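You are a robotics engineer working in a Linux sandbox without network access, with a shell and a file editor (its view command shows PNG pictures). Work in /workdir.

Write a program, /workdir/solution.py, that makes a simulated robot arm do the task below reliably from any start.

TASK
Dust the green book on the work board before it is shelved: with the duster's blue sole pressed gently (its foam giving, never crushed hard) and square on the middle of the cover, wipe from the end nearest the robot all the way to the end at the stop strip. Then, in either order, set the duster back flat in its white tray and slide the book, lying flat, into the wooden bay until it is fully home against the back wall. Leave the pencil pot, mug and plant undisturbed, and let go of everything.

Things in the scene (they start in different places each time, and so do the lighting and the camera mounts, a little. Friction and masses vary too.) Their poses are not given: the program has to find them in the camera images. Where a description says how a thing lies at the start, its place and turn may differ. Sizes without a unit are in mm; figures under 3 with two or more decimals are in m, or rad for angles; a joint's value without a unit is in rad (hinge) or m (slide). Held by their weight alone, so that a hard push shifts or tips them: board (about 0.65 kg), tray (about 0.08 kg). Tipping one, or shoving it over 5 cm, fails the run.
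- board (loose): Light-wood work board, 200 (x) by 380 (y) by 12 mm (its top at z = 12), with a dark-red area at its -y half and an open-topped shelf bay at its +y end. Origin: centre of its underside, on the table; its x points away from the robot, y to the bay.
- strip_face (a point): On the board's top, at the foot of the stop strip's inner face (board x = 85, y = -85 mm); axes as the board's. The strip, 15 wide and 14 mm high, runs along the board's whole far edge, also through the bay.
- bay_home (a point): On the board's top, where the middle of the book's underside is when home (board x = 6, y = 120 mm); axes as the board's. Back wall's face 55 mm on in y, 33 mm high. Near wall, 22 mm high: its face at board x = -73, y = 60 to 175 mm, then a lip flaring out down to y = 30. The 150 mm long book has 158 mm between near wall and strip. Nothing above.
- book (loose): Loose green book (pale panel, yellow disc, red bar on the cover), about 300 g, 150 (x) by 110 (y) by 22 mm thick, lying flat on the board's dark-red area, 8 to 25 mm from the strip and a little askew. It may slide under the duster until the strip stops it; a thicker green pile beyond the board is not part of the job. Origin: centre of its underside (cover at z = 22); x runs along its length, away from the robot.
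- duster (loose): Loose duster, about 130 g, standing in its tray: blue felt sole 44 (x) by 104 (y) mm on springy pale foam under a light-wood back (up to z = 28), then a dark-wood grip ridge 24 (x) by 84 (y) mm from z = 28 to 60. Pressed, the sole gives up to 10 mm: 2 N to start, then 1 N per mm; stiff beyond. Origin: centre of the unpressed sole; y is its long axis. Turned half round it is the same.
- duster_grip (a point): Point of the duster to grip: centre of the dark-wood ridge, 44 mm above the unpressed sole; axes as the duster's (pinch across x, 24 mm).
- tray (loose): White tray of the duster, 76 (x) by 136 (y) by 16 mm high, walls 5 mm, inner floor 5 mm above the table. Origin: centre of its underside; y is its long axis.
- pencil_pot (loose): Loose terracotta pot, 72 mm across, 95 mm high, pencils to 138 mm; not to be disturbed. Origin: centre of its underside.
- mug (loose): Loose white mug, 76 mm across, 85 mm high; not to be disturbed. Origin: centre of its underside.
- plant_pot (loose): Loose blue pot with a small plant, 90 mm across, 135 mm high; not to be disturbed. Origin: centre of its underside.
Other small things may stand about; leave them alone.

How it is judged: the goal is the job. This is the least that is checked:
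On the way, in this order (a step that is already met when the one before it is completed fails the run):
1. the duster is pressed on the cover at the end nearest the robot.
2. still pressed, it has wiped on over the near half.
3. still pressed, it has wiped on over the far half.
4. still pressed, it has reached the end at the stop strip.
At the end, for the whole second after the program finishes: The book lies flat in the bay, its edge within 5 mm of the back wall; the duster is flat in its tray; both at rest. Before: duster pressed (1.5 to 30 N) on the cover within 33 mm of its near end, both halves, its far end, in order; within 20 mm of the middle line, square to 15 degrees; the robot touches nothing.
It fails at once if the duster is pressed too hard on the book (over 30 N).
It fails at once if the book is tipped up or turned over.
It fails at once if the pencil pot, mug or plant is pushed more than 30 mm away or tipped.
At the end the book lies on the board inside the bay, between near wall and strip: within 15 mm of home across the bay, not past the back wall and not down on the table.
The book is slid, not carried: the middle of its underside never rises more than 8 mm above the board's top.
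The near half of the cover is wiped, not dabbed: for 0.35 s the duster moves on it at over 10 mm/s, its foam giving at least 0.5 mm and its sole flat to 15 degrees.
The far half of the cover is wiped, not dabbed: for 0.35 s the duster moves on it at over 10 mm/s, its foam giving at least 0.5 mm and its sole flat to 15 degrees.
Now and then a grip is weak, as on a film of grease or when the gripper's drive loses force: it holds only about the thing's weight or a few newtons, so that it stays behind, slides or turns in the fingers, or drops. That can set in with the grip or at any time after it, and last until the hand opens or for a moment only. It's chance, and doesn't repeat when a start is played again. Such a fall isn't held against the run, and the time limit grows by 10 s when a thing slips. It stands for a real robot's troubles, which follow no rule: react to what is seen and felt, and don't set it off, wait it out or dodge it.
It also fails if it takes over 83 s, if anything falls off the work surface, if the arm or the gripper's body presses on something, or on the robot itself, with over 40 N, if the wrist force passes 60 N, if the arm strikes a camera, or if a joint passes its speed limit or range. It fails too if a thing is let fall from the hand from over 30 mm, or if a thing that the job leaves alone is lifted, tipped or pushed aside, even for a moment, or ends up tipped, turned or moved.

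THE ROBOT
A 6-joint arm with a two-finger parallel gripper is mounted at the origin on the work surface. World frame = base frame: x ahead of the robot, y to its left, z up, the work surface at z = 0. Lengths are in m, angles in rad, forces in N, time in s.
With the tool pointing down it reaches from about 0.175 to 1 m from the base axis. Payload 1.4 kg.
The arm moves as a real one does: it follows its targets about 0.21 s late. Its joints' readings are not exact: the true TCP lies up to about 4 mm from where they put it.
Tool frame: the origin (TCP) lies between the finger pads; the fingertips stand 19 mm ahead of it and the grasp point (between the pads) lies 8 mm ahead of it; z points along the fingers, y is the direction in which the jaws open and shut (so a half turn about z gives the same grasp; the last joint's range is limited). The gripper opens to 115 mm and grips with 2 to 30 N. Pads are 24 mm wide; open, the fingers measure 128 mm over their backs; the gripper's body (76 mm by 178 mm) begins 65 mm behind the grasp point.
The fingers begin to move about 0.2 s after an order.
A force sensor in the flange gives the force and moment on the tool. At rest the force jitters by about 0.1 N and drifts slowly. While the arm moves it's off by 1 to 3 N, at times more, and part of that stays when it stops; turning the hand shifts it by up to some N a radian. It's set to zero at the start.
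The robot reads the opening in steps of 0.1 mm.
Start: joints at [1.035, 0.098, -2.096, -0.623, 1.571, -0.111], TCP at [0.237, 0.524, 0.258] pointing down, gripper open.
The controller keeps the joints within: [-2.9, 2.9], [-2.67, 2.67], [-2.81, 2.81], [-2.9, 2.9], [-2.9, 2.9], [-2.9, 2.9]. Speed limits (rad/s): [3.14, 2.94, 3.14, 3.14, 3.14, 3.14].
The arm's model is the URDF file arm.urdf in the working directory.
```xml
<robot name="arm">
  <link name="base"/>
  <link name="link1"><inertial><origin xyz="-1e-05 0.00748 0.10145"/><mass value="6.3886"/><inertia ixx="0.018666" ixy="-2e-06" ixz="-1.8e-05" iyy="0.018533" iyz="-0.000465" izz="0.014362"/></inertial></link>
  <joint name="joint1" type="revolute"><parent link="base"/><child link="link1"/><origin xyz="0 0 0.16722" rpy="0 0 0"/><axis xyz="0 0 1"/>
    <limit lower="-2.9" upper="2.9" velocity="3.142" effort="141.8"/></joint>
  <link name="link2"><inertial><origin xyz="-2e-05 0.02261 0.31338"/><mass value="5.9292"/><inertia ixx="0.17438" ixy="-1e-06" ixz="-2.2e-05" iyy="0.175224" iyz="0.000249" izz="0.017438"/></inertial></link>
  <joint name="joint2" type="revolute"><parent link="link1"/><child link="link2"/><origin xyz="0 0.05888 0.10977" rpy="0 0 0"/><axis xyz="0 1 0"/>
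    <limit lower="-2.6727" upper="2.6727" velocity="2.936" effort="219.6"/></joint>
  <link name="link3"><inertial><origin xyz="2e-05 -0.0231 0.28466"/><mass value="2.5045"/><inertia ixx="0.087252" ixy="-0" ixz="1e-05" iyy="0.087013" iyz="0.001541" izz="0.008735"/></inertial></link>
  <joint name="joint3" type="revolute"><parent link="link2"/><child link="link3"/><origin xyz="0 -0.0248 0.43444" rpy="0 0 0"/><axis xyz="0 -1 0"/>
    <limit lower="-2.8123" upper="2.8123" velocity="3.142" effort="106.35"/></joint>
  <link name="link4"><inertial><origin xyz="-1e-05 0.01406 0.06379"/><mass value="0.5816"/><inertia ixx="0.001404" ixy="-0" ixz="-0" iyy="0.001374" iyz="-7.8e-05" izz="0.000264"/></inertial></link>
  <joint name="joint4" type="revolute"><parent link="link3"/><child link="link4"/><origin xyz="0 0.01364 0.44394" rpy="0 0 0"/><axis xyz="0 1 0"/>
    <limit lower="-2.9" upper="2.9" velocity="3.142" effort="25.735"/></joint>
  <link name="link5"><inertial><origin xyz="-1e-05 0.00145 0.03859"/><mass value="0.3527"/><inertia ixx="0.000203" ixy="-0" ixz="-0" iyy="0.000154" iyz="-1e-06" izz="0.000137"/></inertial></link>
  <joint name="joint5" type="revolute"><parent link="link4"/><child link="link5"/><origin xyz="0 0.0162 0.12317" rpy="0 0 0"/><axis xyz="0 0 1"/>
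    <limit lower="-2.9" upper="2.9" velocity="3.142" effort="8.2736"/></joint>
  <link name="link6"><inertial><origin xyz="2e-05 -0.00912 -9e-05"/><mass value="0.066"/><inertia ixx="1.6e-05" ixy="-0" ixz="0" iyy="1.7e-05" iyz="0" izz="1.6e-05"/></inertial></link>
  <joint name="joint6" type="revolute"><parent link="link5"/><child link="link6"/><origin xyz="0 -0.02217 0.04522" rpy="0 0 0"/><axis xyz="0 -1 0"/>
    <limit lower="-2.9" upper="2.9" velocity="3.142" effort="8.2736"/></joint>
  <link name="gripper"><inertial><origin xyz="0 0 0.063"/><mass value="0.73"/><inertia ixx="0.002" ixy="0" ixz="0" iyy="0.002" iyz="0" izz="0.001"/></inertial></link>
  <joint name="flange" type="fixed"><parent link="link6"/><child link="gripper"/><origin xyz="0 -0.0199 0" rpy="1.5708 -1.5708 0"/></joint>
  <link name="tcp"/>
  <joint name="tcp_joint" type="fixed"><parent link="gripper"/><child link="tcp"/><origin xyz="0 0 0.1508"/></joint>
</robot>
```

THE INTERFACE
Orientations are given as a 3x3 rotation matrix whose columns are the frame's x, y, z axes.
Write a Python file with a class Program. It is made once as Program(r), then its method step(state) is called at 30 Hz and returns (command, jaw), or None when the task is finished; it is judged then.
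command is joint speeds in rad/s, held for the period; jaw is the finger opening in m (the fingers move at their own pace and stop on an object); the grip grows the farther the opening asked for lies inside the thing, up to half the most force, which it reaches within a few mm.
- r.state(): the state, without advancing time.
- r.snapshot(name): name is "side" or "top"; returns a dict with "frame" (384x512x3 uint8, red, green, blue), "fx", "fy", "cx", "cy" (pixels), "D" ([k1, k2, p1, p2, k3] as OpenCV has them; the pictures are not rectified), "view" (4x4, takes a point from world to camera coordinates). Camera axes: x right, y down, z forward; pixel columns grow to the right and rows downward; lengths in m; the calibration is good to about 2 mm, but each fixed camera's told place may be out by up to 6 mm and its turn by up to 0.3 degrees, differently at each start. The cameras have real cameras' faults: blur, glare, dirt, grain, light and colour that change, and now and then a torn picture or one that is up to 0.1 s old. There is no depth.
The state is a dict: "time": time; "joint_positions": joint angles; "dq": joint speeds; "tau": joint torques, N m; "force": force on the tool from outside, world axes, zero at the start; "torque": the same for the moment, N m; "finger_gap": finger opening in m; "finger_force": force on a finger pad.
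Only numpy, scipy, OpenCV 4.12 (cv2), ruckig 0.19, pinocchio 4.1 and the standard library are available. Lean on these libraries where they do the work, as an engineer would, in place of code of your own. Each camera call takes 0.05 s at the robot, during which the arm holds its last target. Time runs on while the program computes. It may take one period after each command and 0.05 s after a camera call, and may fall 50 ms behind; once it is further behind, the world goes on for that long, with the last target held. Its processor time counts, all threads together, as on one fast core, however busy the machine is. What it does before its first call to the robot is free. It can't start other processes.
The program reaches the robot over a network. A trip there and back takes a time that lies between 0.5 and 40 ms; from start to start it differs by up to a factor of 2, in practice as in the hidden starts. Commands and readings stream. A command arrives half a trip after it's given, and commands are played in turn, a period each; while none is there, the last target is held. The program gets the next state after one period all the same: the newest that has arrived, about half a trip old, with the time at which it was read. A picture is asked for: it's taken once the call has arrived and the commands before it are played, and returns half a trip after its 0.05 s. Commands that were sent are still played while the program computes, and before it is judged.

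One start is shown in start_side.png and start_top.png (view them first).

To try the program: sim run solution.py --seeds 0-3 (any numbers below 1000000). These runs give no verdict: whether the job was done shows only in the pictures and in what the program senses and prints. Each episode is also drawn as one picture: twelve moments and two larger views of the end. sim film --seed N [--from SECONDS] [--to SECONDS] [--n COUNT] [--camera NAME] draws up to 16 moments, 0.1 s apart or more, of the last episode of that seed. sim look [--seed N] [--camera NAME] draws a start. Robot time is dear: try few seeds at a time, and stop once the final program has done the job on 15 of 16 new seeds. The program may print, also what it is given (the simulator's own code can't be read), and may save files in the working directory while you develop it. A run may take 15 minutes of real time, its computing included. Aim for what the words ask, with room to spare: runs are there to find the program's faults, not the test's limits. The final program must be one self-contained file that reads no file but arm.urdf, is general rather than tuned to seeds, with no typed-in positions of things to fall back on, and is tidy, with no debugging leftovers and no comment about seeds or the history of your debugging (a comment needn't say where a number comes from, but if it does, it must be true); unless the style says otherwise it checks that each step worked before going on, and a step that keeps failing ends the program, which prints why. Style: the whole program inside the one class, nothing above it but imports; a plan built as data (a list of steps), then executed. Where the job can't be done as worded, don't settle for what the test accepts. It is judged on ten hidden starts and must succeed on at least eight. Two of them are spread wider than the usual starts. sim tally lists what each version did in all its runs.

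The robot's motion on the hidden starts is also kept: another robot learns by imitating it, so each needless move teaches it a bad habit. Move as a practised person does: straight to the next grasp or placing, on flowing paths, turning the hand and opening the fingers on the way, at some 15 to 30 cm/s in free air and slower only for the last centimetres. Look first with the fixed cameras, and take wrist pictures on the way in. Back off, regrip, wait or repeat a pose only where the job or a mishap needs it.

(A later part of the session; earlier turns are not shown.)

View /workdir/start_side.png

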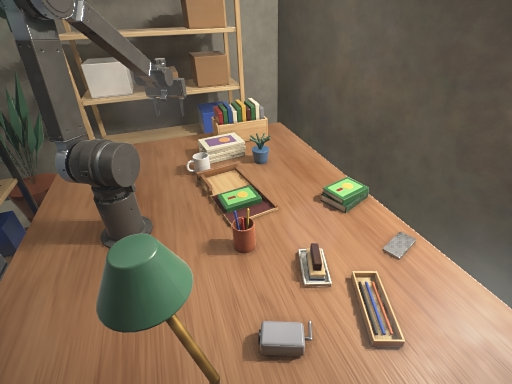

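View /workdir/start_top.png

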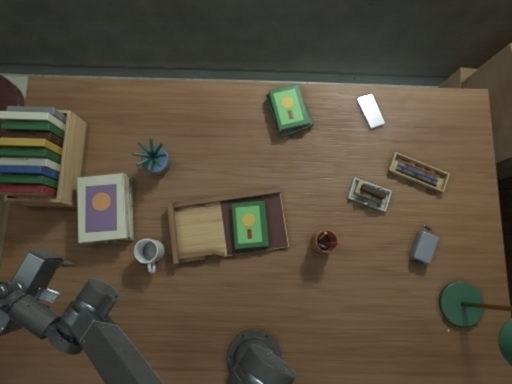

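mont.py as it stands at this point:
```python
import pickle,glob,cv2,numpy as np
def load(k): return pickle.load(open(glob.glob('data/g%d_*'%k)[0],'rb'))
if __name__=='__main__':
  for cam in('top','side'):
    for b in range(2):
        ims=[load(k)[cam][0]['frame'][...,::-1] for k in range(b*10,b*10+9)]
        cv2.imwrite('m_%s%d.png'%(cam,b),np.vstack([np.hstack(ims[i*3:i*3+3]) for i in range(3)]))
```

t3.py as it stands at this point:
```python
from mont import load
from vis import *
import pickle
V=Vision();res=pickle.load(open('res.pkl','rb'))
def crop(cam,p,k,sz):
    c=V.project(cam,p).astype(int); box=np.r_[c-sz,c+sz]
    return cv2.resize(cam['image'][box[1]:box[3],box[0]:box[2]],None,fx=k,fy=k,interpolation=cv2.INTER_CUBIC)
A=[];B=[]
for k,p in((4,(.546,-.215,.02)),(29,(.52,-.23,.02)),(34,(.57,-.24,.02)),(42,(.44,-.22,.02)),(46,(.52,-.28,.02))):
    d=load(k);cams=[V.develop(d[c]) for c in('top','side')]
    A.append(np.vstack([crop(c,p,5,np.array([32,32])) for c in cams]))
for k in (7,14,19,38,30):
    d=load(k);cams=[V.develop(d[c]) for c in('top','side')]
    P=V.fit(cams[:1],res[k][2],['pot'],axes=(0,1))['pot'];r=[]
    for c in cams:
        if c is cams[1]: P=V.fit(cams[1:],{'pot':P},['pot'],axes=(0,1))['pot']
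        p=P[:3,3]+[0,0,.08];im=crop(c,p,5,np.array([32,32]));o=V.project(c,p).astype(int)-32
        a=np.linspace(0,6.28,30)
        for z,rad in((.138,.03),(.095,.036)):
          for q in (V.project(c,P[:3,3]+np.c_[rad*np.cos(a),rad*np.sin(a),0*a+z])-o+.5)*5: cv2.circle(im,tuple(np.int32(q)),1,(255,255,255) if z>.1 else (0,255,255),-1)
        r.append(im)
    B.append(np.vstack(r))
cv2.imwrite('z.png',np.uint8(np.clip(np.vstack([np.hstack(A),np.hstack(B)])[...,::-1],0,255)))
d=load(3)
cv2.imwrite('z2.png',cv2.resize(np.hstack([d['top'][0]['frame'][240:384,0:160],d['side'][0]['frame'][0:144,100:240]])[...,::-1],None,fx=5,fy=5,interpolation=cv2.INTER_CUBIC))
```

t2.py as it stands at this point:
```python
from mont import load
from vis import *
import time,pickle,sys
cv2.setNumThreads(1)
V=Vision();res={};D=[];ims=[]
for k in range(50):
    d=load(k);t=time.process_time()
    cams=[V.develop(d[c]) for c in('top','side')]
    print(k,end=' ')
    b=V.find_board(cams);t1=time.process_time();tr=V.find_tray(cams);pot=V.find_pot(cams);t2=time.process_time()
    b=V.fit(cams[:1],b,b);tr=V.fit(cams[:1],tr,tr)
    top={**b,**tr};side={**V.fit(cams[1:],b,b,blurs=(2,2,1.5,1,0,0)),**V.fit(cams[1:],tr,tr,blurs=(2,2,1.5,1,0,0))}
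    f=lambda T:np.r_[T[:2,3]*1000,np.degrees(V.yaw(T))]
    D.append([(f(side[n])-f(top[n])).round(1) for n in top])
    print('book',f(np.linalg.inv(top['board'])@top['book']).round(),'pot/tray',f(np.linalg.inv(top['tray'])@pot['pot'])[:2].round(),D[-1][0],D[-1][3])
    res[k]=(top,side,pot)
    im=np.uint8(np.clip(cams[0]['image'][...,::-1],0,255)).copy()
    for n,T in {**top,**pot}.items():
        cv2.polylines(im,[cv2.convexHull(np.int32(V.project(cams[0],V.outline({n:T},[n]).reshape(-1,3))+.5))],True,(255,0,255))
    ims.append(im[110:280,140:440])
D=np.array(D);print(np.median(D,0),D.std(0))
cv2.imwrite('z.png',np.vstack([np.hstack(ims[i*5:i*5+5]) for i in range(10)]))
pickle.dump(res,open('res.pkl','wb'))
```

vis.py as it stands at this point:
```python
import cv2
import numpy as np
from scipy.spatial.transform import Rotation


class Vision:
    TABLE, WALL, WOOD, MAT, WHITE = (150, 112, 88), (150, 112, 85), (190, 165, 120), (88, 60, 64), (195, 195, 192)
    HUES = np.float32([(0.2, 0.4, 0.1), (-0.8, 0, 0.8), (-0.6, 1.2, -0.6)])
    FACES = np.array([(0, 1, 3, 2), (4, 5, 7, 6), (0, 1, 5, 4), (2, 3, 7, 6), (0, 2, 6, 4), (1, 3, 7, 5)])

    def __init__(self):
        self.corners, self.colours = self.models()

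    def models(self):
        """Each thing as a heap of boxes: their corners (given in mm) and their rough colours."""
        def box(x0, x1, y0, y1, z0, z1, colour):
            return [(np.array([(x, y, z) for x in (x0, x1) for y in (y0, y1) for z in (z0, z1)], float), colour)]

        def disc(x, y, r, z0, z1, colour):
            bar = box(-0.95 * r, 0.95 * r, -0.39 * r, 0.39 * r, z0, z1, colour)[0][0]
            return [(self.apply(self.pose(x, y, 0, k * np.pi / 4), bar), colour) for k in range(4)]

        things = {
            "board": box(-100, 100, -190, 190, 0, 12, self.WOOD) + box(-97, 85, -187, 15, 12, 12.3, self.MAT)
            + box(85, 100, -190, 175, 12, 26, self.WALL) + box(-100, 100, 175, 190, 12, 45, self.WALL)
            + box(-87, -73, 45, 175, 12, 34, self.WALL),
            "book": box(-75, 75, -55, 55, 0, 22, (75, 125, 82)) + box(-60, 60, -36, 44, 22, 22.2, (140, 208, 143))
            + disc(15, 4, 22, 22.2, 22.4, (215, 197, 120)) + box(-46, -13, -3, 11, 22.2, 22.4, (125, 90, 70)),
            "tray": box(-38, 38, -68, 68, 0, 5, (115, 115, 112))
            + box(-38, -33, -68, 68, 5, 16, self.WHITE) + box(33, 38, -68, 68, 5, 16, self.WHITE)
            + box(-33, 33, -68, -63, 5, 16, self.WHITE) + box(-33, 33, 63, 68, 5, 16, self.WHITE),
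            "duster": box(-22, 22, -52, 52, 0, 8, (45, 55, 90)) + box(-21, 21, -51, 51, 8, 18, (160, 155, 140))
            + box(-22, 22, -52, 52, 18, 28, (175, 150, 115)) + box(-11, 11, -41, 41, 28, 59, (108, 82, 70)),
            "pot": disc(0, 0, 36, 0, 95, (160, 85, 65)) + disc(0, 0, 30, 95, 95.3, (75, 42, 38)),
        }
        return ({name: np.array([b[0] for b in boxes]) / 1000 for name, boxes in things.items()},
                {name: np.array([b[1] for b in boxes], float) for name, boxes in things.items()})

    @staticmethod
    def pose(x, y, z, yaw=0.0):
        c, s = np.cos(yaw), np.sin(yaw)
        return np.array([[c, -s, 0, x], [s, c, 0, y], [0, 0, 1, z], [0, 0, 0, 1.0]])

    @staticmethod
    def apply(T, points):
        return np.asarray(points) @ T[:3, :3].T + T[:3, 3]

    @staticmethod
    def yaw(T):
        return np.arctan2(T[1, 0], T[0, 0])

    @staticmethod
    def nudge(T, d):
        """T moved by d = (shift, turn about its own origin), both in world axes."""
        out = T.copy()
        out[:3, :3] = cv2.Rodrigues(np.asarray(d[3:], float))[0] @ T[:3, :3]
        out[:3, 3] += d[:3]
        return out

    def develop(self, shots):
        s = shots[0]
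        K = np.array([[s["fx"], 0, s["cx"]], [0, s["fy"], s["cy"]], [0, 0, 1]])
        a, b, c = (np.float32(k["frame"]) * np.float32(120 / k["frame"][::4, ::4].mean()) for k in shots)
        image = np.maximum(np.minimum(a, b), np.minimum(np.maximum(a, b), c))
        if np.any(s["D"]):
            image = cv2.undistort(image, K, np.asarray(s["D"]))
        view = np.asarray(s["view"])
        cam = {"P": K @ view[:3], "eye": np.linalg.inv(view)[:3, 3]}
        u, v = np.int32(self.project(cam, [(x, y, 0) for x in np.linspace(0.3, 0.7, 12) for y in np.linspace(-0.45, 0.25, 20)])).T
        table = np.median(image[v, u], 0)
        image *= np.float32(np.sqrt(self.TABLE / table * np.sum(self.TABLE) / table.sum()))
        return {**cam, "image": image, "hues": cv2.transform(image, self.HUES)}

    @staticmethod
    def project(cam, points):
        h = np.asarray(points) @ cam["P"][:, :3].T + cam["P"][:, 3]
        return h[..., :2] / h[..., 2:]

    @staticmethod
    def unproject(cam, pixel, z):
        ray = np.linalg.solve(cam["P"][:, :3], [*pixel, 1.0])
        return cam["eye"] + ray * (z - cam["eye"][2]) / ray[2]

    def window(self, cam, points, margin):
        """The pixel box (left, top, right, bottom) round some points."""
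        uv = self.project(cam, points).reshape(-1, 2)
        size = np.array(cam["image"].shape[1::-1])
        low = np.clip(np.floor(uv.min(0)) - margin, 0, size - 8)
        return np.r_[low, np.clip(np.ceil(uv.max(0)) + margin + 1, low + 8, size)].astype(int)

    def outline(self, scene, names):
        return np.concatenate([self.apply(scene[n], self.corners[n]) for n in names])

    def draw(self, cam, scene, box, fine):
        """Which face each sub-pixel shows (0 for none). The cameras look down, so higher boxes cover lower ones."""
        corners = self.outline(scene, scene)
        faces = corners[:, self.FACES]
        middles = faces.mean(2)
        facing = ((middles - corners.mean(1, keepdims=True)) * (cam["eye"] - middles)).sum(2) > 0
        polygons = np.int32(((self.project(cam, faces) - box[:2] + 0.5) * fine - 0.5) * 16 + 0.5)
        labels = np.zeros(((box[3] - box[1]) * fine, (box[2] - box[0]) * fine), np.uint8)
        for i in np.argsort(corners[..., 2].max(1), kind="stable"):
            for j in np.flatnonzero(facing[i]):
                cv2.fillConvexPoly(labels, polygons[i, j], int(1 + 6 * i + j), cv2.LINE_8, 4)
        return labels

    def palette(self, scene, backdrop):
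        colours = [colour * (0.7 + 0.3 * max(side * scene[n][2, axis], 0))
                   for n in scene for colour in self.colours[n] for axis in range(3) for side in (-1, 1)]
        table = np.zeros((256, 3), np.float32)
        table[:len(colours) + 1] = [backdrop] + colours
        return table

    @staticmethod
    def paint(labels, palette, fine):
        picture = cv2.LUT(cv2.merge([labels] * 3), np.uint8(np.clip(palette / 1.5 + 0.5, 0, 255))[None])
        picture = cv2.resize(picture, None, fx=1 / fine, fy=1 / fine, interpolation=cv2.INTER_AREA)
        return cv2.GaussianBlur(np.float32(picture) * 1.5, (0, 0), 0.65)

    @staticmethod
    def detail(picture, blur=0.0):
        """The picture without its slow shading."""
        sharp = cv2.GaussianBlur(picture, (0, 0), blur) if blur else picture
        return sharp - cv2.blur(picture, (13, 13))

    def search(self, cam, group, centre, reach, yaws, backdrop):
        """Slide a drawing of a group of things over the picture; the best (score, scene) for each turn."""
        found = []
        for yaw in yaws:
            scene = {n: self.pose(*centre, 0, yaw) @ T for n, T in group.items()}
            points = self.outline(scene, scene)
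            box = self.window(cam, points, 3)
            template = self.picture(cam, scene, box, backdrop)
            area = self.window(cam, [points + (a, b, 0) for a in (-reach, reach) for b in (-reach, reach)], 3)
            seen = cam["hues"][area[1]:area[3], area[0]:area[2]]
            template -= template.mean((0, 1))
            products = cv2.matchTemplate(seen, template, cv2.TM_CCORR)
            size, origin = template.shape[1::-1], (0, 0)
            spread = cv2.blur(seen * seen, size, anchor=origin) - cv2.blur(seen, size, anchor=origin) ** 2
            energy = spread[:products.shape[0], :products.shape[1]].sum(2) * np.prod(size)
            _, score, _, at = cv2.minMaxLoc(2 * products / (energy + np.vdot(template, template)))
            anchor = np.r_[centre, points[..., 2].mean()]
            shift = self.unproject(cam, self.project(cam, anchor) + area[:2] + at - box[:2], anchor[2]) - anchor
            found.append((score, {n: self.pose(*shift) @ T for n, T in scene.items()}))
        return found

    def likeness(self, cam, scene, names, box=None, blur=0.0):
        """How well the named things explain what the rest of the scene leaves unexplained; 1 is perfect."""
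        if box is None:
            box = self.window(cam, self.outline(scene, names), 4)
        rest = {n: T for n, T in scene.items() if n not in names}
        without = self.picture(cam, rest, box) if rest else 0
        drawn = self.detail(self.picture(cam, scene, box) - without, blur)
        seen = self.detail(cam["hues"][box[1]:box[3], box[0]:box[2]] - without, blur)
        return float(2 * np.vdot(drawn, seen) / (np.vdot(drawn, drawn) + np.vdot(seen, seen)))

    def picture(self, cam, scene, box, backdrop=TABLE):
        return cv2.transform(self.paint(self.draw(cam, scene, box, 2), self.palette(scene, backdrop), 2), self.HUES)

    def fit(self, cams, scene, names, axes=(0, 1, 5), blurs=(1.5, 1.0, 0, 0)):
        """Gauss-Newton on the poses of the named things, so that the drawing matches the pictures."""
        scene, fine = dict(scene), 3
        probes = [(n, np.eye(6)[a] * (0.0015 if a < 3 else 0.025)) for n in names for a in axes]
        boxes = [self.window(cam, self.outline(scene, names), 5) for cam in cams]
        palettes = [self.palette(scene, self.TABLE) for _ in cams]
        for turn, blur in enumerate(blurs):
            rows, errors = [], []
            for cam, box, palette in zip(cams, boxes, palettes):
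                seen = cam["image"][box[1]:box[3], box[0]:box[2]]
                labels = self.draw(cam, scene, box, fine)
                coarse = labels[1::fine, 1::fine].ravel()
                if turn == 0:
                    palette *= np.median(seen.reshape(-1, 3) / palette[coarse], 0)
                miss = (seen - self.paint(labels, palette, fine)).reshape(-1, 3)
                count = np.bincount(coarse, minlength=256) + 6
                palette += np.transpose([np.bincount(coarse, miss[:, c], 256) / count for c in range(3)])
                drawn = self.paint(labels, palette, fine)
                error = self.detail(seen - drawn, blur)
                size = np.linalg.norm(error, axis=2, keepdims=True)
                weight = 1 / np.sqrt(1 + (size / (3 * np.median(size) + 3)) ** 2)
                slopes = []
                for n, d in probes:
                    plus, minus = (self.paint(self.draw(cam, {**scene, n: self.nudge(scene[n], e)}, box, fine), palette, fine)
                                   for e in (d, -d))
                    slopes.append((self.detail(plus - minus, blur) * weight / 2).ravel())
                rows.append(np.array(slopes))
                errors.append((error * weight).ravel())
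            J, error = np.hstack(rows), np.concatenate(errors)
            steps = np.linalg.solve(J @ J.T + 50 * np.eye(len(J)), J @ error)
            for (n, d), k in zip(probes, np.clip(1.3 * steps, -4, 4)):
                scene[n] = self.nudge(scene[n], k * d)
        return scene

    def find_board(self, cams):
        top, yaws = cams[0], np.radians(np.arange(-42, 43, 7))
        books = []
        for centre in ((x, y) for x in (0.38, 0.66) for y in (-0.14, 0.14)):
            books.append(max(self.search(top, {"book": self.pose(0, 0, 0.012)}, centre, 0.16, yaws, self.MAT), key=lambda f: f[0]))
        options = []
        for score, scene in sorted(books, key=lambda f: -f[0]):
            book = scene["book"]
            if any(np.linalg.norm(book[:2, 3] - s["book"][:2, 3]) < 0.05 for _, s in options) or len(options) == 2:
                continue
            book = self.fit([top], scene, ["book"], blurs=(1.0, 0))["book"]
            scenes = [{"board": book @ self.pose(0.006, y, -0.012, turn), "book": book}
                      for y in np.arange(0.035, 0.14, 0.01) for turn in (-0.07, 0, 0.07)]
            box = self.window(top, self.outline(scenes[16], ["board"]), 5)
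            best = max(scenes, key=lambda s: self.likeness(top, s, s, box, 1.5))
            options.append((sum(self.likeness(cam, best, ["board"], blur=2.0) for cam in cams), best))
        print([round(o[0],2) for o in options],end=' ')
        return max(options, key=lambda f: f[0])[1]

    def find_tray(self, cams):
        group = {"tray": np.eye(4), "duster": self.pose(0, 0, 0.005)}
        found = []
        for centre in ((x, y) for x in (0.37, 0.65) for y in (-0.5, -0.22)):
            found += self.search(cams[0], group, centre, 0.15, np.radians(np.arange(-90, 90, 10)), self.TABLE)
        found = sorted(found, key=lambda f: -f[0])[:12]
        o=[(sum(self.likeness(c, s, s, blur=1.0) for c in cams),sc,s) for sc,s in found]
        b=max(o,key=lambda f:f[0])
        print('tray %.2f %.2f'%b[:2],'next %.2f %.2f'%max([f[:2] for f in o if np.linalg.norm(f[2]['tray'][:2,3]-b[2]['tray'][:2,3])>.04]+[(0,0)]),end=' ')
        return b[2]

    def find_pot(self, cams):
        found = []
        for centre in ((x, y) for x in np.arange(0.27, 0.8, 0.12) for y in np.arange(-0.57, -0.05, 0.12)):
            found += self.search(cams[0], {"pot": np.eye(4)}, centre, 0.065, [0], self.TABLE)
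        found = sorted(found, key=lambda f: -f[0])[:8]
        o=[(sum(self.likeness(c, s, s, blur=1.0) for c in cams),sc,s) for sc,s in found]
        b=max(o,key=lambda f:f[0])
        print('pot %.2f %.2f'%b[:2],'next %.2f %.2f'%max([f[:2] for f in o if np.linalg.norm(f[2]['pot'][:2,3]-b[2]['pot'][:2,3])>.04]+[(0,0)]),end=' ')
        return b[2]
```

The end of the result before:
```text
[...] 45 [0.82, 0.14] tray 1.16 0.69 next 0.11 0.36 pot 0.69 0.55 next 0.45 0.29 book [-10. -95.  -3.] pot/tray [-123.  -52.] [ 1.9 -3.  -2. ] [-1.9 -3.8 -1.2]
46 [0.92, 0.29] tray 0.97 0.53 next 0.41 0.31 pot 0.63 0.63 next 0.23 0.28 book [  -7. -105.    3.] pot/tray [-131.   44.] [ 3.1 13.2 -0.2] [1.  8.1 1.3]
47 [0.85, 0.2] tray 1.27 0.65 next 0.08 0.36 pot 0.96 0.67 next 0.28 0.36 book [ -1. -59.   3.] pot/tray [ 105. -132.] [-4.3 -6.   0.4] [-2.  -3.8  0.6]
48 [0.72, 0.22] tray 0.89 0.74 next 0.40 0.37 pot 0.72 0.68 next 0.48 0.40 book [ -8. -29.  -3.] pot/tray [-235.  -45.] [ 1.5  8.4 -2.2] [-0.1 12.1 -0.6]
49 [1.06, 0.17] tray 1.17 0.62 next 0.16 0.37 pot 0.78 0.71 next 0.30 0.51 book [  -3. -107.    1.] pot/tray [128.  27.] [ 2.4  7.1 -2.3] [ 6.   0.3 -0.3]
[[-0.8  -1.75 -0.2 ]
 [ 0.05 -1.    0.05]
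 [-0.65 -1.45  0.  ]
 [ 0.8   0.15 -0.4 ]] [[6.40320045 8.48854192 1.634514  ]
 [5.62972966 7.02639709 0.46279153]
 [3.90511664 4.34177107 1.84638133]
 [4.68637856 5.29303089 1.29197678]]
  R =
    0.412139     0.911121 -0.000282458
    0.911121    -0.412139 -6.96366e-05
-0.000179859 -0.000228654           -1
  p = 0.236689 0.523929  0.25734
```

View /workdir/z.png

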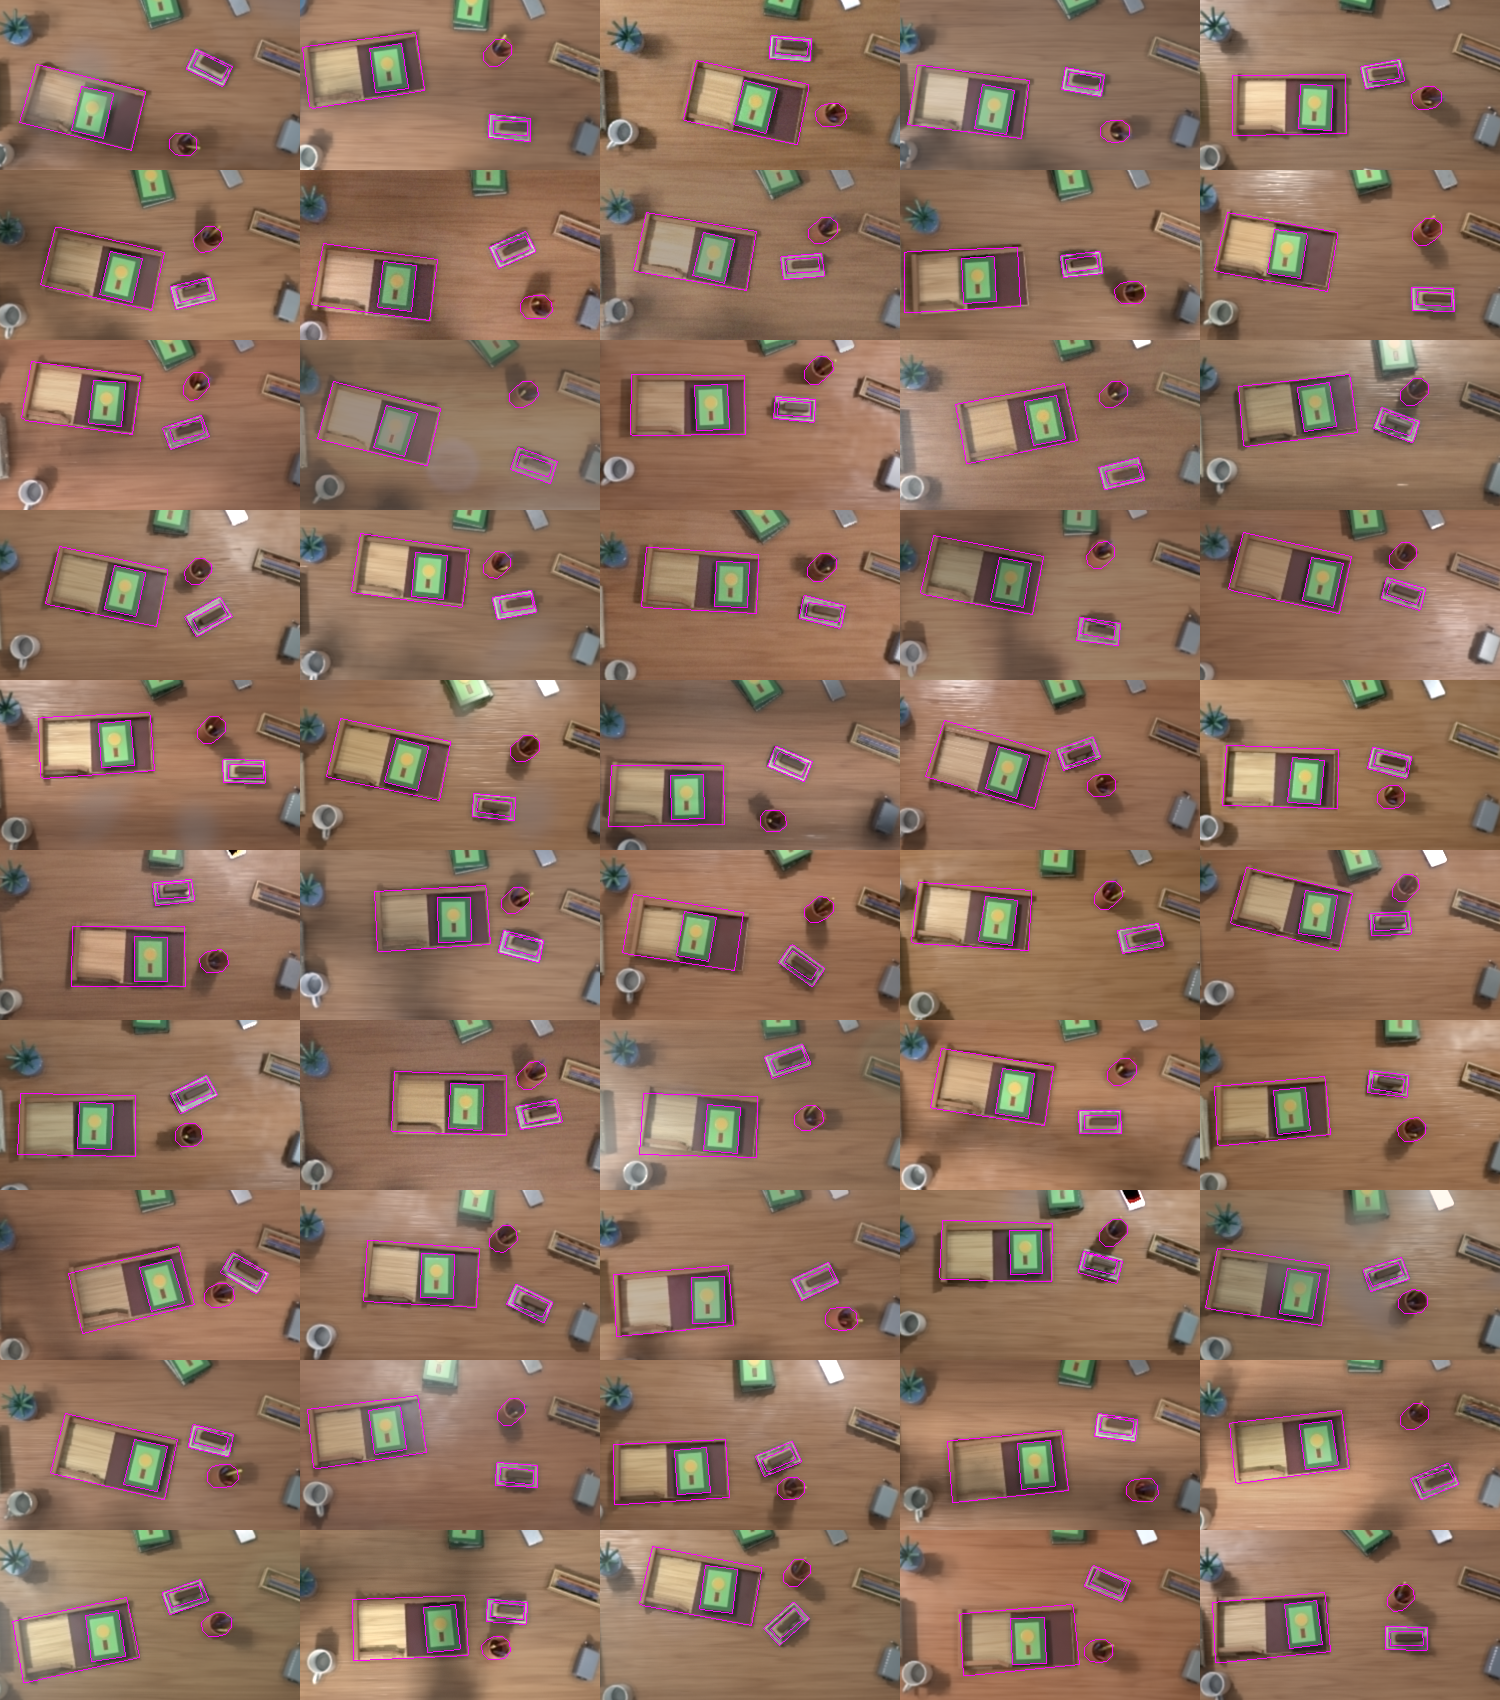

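```bash
cd /workdir; cat > t3.py <<'E'
from mont import load
from vis import *
import pickle
V=Vision();res=pickle.load(open('res.pkl','rb'))
A=[]
for k in (8,27,2,48,9,37):
    cam=V.develop(load(k)['top'])
    X,Y=np.meshgrid(np.arange(.125,-.125,-.0007),np.arange(.245,-.245,-.0007),indexing='ij')
    A.append(cv2.remap(cam['image'],np.float32(V.project(cam,V.apply(res[k][0]['board'],np.dstack([X,Y,0*X+.012])))),None,2))
    for y in (190,175,15,-190): cv2.line(A[-1],(int((245-y)/.7),0),(int((245-y)/.7),40),(255,0,255))
cv2.imwrite('z.png',np.uint8(np.clip(np.vstack([np.hstack(A[i:i+2]) for i in (0,2,4)])[...,::-1]*1.2,0,255)))
E
python3 t3.py
```

View /workdir/z.png

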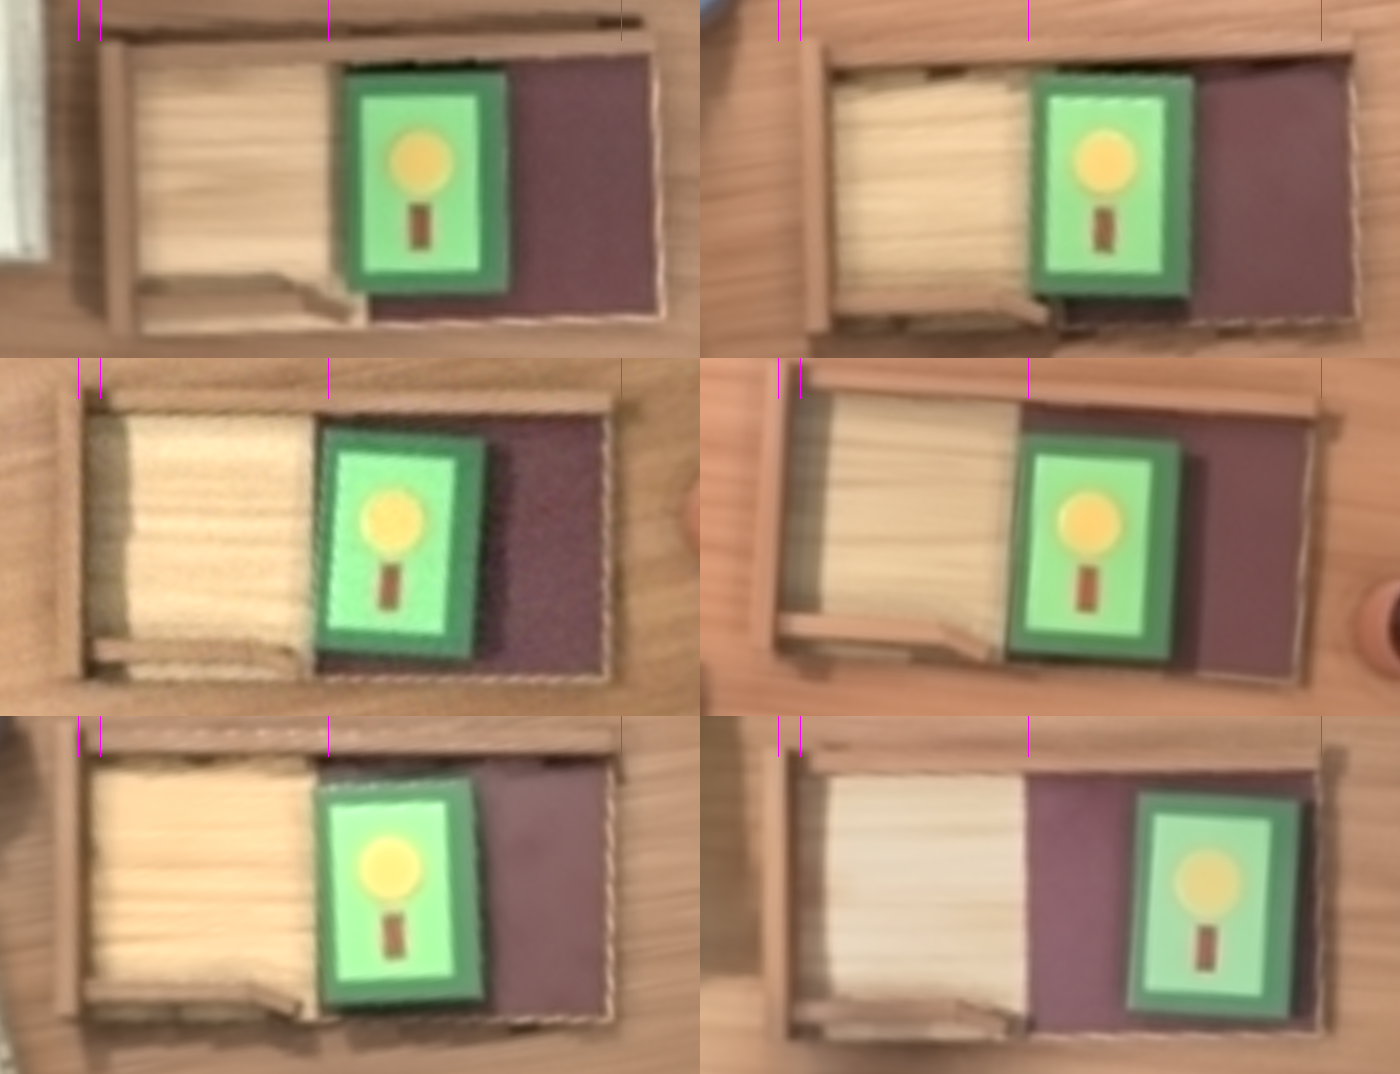

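```bash
cd /workdir; cat > t4.py <<'E'
from mont import load
from vis import *
import pickle,sys,time,io,contextlib
from multiprocessing import Pool
cv2.setNumThreads(1)
class W(Vision):
    def fit(self, cams, scene, names, axes=(0, 1, 5), blurs=(1.5, 1.0, 0, 0)):
        scene, fine = dict(scene), 3
        probes = [(n, np.eye(6)[a] * (0.0015 if a < 3 else 0.015 if n=='board' else .03)) for n in names for a in axes]
        boxes = [self.window(cam, self.outline(scene, names), 6) for cam in cams]
        palettes = [self.palette(scene, self.TABLE) for _ in cams]
        for turn, blur in enumerate(blurs):
            rows, errors = [], []
            for cam, box, palette in zip(cams, boxes, palettes):
                seen = cam["image"][box[1]:box[3], box[0]:box[2]]
                labels = self.draw(cam, scene, box, fine)
                coarse = labels[1::fine, 1::fine].ravel()
                if turn == 0:
                    palette *= np.median(seen.reshape(-1, 3) / palette[coarse], 0)
                if turn>=self.o['adapt']:
                  miss = (seen - self.paint(labels, palette, fine)).reshape(-1, 3)
                  count = np.bincount(coarse, minlength=256) + self.o['prior']
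                  palette += np.transpose([np.bincount(coarse, miss[:, c], 256) / count for c in range(3)])
                drawn = self.paint(labels, palette, fine)
                H=self.HUES*np.float32([[self.o['lum']],[1],[1]])
                F=lambda p:self.detail(cv2.transform(p,H),blur)
                error = F(seen - drawn)
                size = np.linalg.norm(error, axis=2, keepdims=True)
                weight = 1 / np.sqrt(1 + (size / (self.o['rob'] * (np.median(size) + 1))) ** 2)
                slopes = []
                for n, d in probes:
                    plus, minus = (self.paint(self.draw(cam, {**scene, n: self.nudge(scene[n], e)}, box, fine), palette, fine)
                                   for e in (d, -d))
                    slopes.append((F(plus - minus) * weight / 2).ravel())
                rows.append(np.array(slopes))
                errors.append((error * weight).ravel())
            J, error = np.hstack(rows), np.concatenate(errors)
            steps = np.linalg.solve(J @ J.T + 5 * np.eye(len(J)), J @ error)
            for (n, d), k in zip(probes, np.clip(self.o['over'] * steps, -6, 6)):
                scene[n] = self.nudge(scene[n], k * d)
        return scene
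V=W();res=pickle.load(open('res.pkl','rb'))
C={k:[V.develop(load(k)[c]) for c in('top','side')] for k in range(50)}
f=lambda T:np.r_[T[:2,3]*1000,np.degrees(V.yaw(T))]
def run(o):
    V.o=dict(adapt=0,prior=6,lum=1.5,rob=3,over=1.3,blurs=(3,2,2,1,1,0,0));V.o.update(o);D=[]
    for k in range(50):
        out=[]
        for a,b in(('board','book'),('tray','duster')):
            s={n:res[k][0][n] for n in(a,b)}
            bl=V.o['blurs'] if a=='board' else V.o['blurs'][2:]
            t=V.fit(C[k][:1],s,s,blurs=bl);u=V.fit(C[k][1:],t,t,blurs=bl)
            out+=list(f(np.linalg.inv(t[a])@t[b])-f(np.linalg.inv(u[a])@u[b]))
        D.append(out)
    D=np.array(D);return o,D.mean(0).round(1),D.std(0).round(1),abs(D).max(0).round(),abs(D).argmax(0)
for r in Pool(4).imap(run,[{},dict(rob=10),dict(adapt=3),dict(adapt=3,rob=10),dict(adapt=3,rob=10,lum=.7),dict(adapt=3,rob=10,lum=.7,over=1.8),dict(adapt=9,rob=10,lum=1,over=1.8),dict(prior=60,rob=10,lum=1,over=1.8)]): print(*r)
E
time OMP_NUM_THREADS=1 python3 t4.py
```

```text
{} [-0.5  0.1  0.  -0.5 -1.5  0. ] [3.8 4.7 1.1 2.9 3.9 1.9] [12. 23.  3.  8. 13. 10.] [ 9 27 32 45 48 45]
{'rob': 10} [-0.8  0.   0.1 -0.5 -1.4  0.4] [3.6 5.7 1.2 3.1 4.6 1.9] [12. 24.  3. 10. 13.  9.] [ 9 27 28 45  2 45]
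{'adapt': 3} [ 0.4 -0.8  0.1 -0.3 -1.   0.3] [3.6 4.9 1.2 1.5 1.8 2. ] [13. 23.  5.  5.  5.  7.] [14 27 32 34 23 45]
{'adapt': 3, 'rob': 10} [-0.1 -0.6  0.2 -0.1 -1.5  0.5] [3.5 5.6 1.5 2.1 2.  2.5] [14. 24.  5.  8.  6. 11.] [14 27 32 45 23 45]
{'adapt': 3, 'rob': 10, 'lum': 0.7} [ 0.6 -0.2 -0.   0.5 -2.3  0.4] [3.  4.9 1.1 1.8 2.  1.5] [13. 23.  4.  6.  7.  7.] [14 27 32 14 11  4]
{'adapt': 3, 'rob': 10, 'lum': 0.7, 'over': 1.8} [ 0.5 -0.3 -0.1  0.6 -2.3  0.5] [2.6 5.5 1.  2.1 2.1 1.6] [ 9. 25.  3.  6.  6.  5.] [14 27 32 14  3  4]
{'adapt': 9, 'rob': 10, 'lum': 1, 'over': 1.8} [-0.1 -2.5  0.2  0.7 -1.1  0.3] [2.2 6.4 1.7 2.5 2.  2.7] [ 7. 29.  4. 10.  5. 11.] [27 27 32 45 39 45]
{'prior': 60, 'rob': 10, 'lum': 1, 'over': 1.8} [ 0.6 -0.2  0.1 -0.  -1.6  0.8] [4.2 6.  1.  2.2 2.8 2.8] [16. 25.  2.  8.  7. 11.] [14 27 25 45  2 45]

real	0m15.309s
user	0m56.026s
sys	0m0.607s
```

```bash
cd /workdir; python3 - <<'E'
s=open('vis.py').read()
t=open('t4.py').read()
fit=t[t.index('    def fit'):t.index('V=W()')]
fit=fit.replace("self.o['adapt']","len(blurs)-3").replace("self.o['prior']","6").replace("H=self.HUES*np.float32([[self.o['lum']],[1],[1]])","H=self.HUES").replace("self.o['rob']","5").replace("self.o['over']","1.6").replace("blurs=(1.5, 1.0, 0, 0)","blurs=(2, 1.5, 1, 1, 0, 0)")
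s=s[:s.index('    def fit')]+fit+'\n'+s[s.index('    def find_board'):]
s=s.replace("+ box(-87, -73, 45, 175, 12, 34, self.WALL),","+ box(-85, -73, 60, 175, 12, 34, self.WALL)\n            + [(self.apply(self.pose(-73, 60, 0, -0.45), box(-12, 0, -33, 0, 12, 34, None)[0][0]), self.WALL)],")
s=s.replace("np.arange(0.035, 0.14, 0.01)","np.arange(0.01, 0.145, 0.008)").replace("scenes[16]","scenes[25]")
s=s.replace('self.likeness(top, s, s, box, 1.5)','self.likeness(top, s, ["board"], box, 1.5)').replace('book = self.fit([top], scene, ["book"], blurs=(1.0, 0))["book"]','book = self.fit([top], scene, ["book"], blurs=(1.5, 1.0, 0))["book"]')
open('vis.py','w').write(s)
s=open('t2.py').read()
s=s.replace("D=np.array(D);","D=np.array(D);print((D[:,0]-D[:,1]).std(0),(D[:,2]-D[:,3]).std(0));print(np.round(D[:,0]-D[:,1]).T);")
open('t2.py','w').write(s)
s=open('t3.py').read()
s=s.replace("for k in (8,27,2,48,9,37):","import sys\nfor k in map(int,sys.argv[1:]):")
open('t3.py','w').write(s)
E
OMP_NUM_THREADS=1 python3 t2.py | tail -22; python3 t3.py 8 27 2 48 9 14
```

View /workdir/z.png

```text
45 [0.84, 0.14] tray 1.16 0.69 next 0.11 0.36 pot 0.69 0.55 next 0.45 0.29 book [-11. -94.  -4.] pot/tray [-124.  -52.] [ 0.3 -2.  -2.3] [-4.1 -1.8 -1. ]
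46 [0.92, 0.23] tray 0.97 0.53 next 0.41 0.31 pot 0.63 0.63 next 0.23 0.28 book [  -8. -105.    3.] pot/tray [-132.   43.] [ 1.2 13.1  0.7] [ 3.4  9.4 -0.3]
47 [0.86, 0.12] tray 1.27 0.65 next 0.08 0.36 pot 0.96 0.67 next 0.28 0.36 book [ -1. -61.   3.] pot/tray [ 104. -132.] [-5.3 -5.9  0.3] [-4.1 -2.2 -0.7]
48 [0.71, 0.13] tray 0.89 0.74 next 0.40 0.37 pot 0.72 0.68 next 0.48 0.40 book [ -8. -25.  -2.] pot/tray [-234.  -45.] [ 0.9 20.8 -1.7] [-0.9 13.6 -0.5]
49 [1.07, 0.2] tray 1.17 0.62 next 0.16 0.37 pot 0.78 0.71 next 0.30 0.51 book [  -4. -110.    1.] pot/tray [128.  26.] [10.8  5.4 -1.8] [ 6.6  0.3 -2.1]
[3.80373501 3.12724096 1.25799205] [1.98680044 2.17702641 2.37773001]
[[-0. -0.  3.  0.  5. -4. -5. -2. -0.  2.  1.  2. -1. -0.  6. -2. -0.  1.
  -2.  1.  1.  1.  1. -6.  1.  4.  0. -8.  3.  3. -2. -4. 10.  1.  3.  6.
   2. -0. -9. -9. -1.  2.  2.  0. -0.  6. -3. -2.  7.  5.]
 [ 1. -1. 12.  1. -2.  3.  0. -3.  5.  2. -0.  3.  1. -1.  2. -0. -3. -0.
  -1. -0.  0.  0.  4.  2.  0.  0. -1. -8. -4. -3.  4.  1.  1. -1.  4. -2.
  -1. -2.  2.  1.  1.  0.  4. -2. -1.  2.  1.  0. 10.  2.]
 [ 0.  1.  1. -0. -1.  1.  1.  1.  1. -0.  0. -0. -0.  0. -2.  0.  1. -1.
  -0. -1. -0.  0.  0.  2.  0. -1. -0.  2. -2. -0.  1.  1. -4. -0. -1. -1.
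  -0.  0.  2.  3.  0. -0. -1.  1. -0. -2.  1.  1. -2. -2.]]
[[ 0.6  -1.55 -0.05]
 [ 0.15 -0.85  0.  ]
 [ 0.15 -1.3  -0.1 ]
 [ 0.05  0.25 -0.45]] [[7.13887498 8.32112589 1.24168273]
 [5.6261262  7.05505804 0.374294  ]
 [5.61762263 5.56787967 1.87425612]
 [5.50581547 5.92189159 1.38804755]]
```

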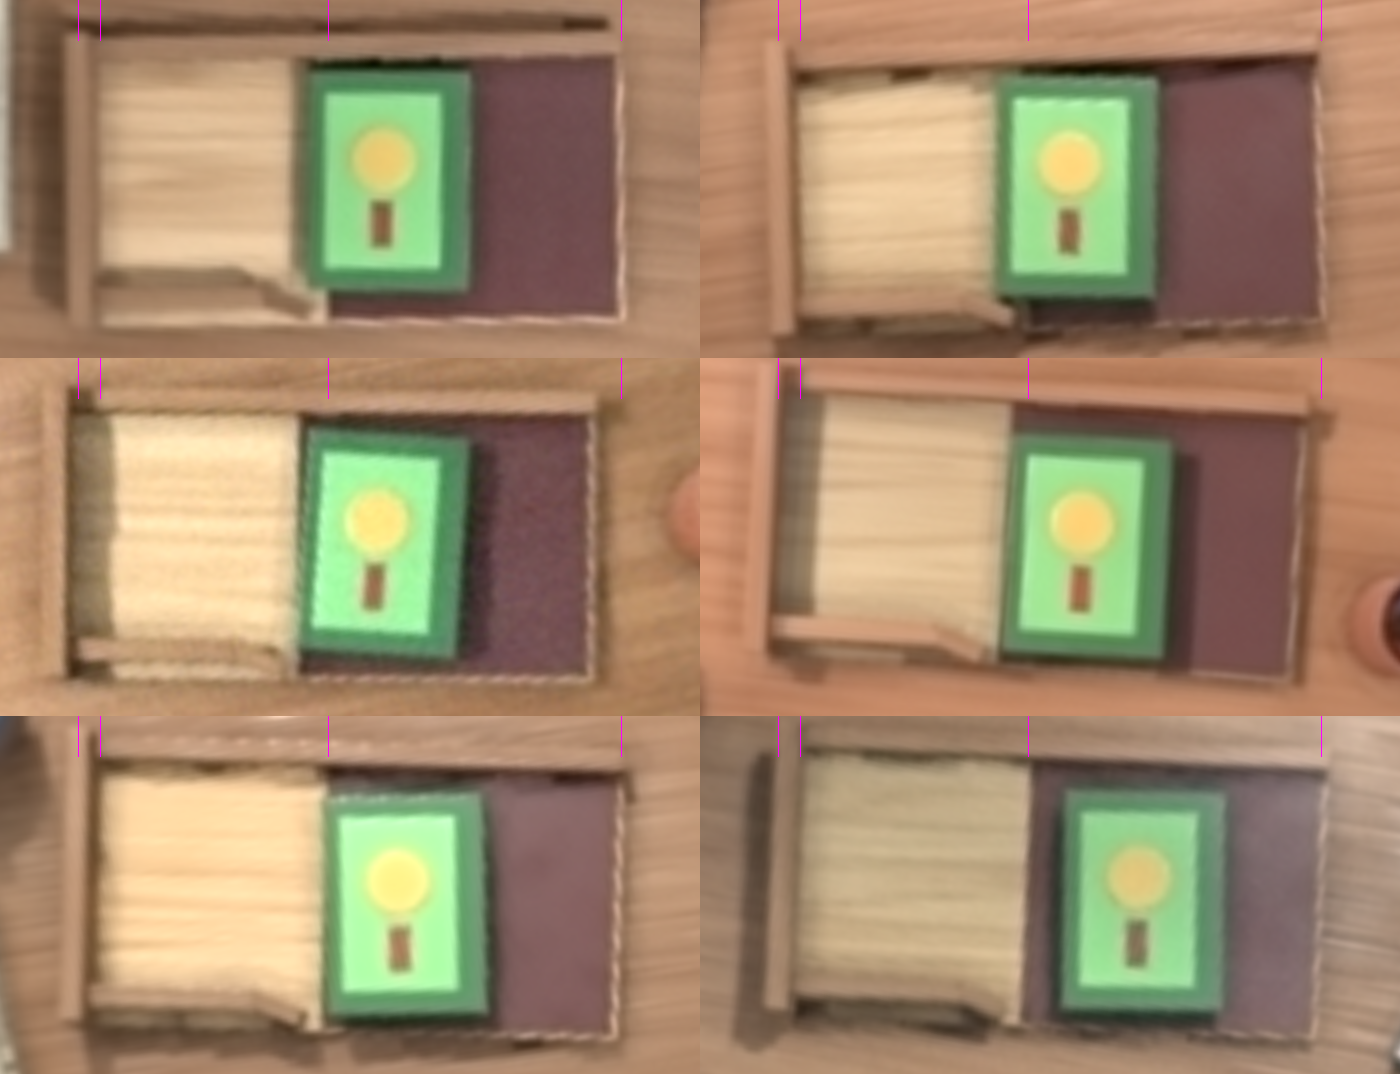

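```bash
cd /workdir; python3 - <<'E'
s=open('vis.py').read()
s=s.replace('cv2.transform(self.paint(self.draw(cam, scene, box, 2), self.palette(scene, backdrop), 2), self.HUES)','self.hues(self.paint(self.draw(cam, scene, box, 2), self.palette(scene, backdrop), 2))')
s=s.replace('cv2.transform(image, self.HUES)','self.hues(image)')
s=s.replace('''                H=self.HUES
                F=lambda p:self.detail(cv2.transform(p,H),blur)
                error = F(seen - drawn)
''','''                error = self.detail(self.hues(seen) - self.hues(drawn), blur)
''').replace('F(plus - minus)','self.detail(self.hues(plus) - self.hues(minus), blur)')
s=s.replace('''    def search(''','''    def hues(self, picture):
        return cv2.transform(cv2.log(picture + 20), self.HUES)

    def search(''')
s=s.replace("HUES = np.float32([(0.2, 0.4, 0.1), (-0.8, 0, 0.8), (-0.6, 1.2, -0.6)])","HUES = np.float32([(15, 25, 10), (-80, 0, 80), (-100, 200, -100)])")
s=s.replace("        print([round","        if self.verbose: print([round").replace("        print('","        if self.verbose: print('").replace("    FACES =","    verbose=True\n    FACES =")
open('vis.py','w').write(s)
E
cat > t4.py <<'E'
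from mont import load
from vis import *
from multiprocessing import Pool
cv2.setNumThreads(1)
V=Vision();V.verbose=False
f=lambda T:np.r_[T[:2,3]*1000,np.degrees(V.yaw(T))]
import pickle;res=pickle.load(open('res.pkl','rb'))
def run(o):
    l,r,g=o;V.HUES=np.float32([(.3*l,.5*l,.2*l),(-r,0,r),(-g,2*g,-g)]);D=[];bad=[];y=[]
    for k in range(50):
        C=[V.develop(load(k)[c]) for c in('top','side')];out=[]
        for (a,b),s in((('board','book'),V.find_board(C)),(('tray','duster'),V.find_tray(C))):
            t=V.fit(C[:1],s,s);u=V.fit(C[1:],t,t)
            out+=list(f(np.linalg.inv(t[a])@t[b])-f(np.linalg.inv(u[a])@u[b]))
            if np.linalg.norm(t[b][:2,3]-res[k][0][b][:2,3])>.008: bad.append((k,b))
            if a=='board' and k in(2,48):y.append(f(np.linalg.inv(t[a])@t[b]).round())
        if np.linalg.norm(V.find_pot(C)['pot'][:2,3]-res[k][2]['pot'][:2,3])>.015:bad.append((k,'pot'))
        D.append(out)
    D=np.array(D);return o,D.mean(0).round(1),D.std(0).round(1),abs(D).max(0).round(),abs(D).argmax(0),bad,*y
for r in Pool(4).imap(run,[(100,100,100),(50,80,100),(30,80,100),(30,40,100),(15,60,100),(50,120,100),(50,40,100),(70,100,100)]): print(*r)
E
time OMP_NUM_THREADS=1 python3 t4.py
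```

```text
(100, 100, 100) [ 0.2  0.6 -0.2 -0.4 -1.4  0.2] [2.1 2.1 1.4 2.  2.9 2.3] [ 5. 11.  4.  6.  9.  8.] [38 48  9 45 48 45] [(16, 'pot')] [ -7. -40.  -3.] [ -9. -29.  -3.]
(50, 80, 100) [ 0.6  0.8 -0.2  0.1 -1.8  0.3] [1.5 1.7 1.2 1.9 2.5 1.7] [5. 6. 4. 5. 8. 6.] [49 48  9 47 23 39] [(1, 'pot'), (16, 'pot')] [ -7. -40.  -3.] [-11. -36.  -3.]
(30, 80, 100) [ 1.1  1.  -0.1  0.8 -2.5  0.7] [2.  2.6 0.8 2.6 3.2 1.5] [ 8. 12.  2.  9. 10.  6.] [49 39 25 11 48  4] [(0, 'pot'), (11, 'duster'), (26, 'pot'), (34, 'duster'), (39, 'duster'), (40, 'pot')] [ -6. -40.  -3.] [-12. -40.  -2.]
(30, 40, 100) [ 0.6  0.7 -0.2 -0.  -1.8  0.2] [3.  2.8 0.8 1.8 2.5 1.6] [12. 10.  3.  5.  8.  6.] [29 39 25 47 23 45] [(0, 'pot'), (26, 'pot'), (40, 'pot')] [ -7. -40.  -3.] [-15. -40.  -1.]
(15, 60, 100) [ 0.9  1.4  0.   1.5 -2.5  0.8] [3.9 3.7 1.1 2.9 3.5 1.6] [10. 13.  3. 10. 10.  5.] [44  8 25 11 48 34] [(0, 'pot'), (11, 'duster'), (18, 'pot'), (26, 'pot'), (28, 'pot'), (29, 'duster'), (34, 'duster'), (38, 'duster'), (39, 'duster'), (40, 'pot')] [ -6. -40.  -3.] [-15. -41.  -1.]
(50, 120, 100) [ 1.1  0.9 -0.1  0.6 -2.7  0.8] [1.6 1.7 1.  2.5 3.3 1.5] [ 6.  6.  4.  7. 11.  5.] [49 30 14 11 48  4] [(1, 'pot'), (16, 'pot'), (34, 'duster'), (39, 'duster'), (40, 'pot')] [ -6. -40.  -3.] [-11. -38.  -2.]
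(50, 40, 100) [ 0.4  0.6 -0.3 -0.2 -1.4  0.1] [1.9 1.8 1.5 2.2 2.8 2.5] [ 6.  7.  5.  7.  9. 11.] [49 48  9 45 23 45] [(16, 'pot')] [ -7. -40.  -3.] [-11. -34.  -3.]
(70, 100, 100) [ 0.5  0.7 -0.2 -0.1 -1.6  0.4] [1.8 1.8 1.3 1.9 2.6 1.8] [5. 8. 4. 5. 8. 6.] [49 48 14 47 23 34] [(16, 'pot')] [ -7. -40.  -3.] [-10. -33.  -3.]

real	1m19.621s
user	5m10.898s
sys	0m1.196s
```

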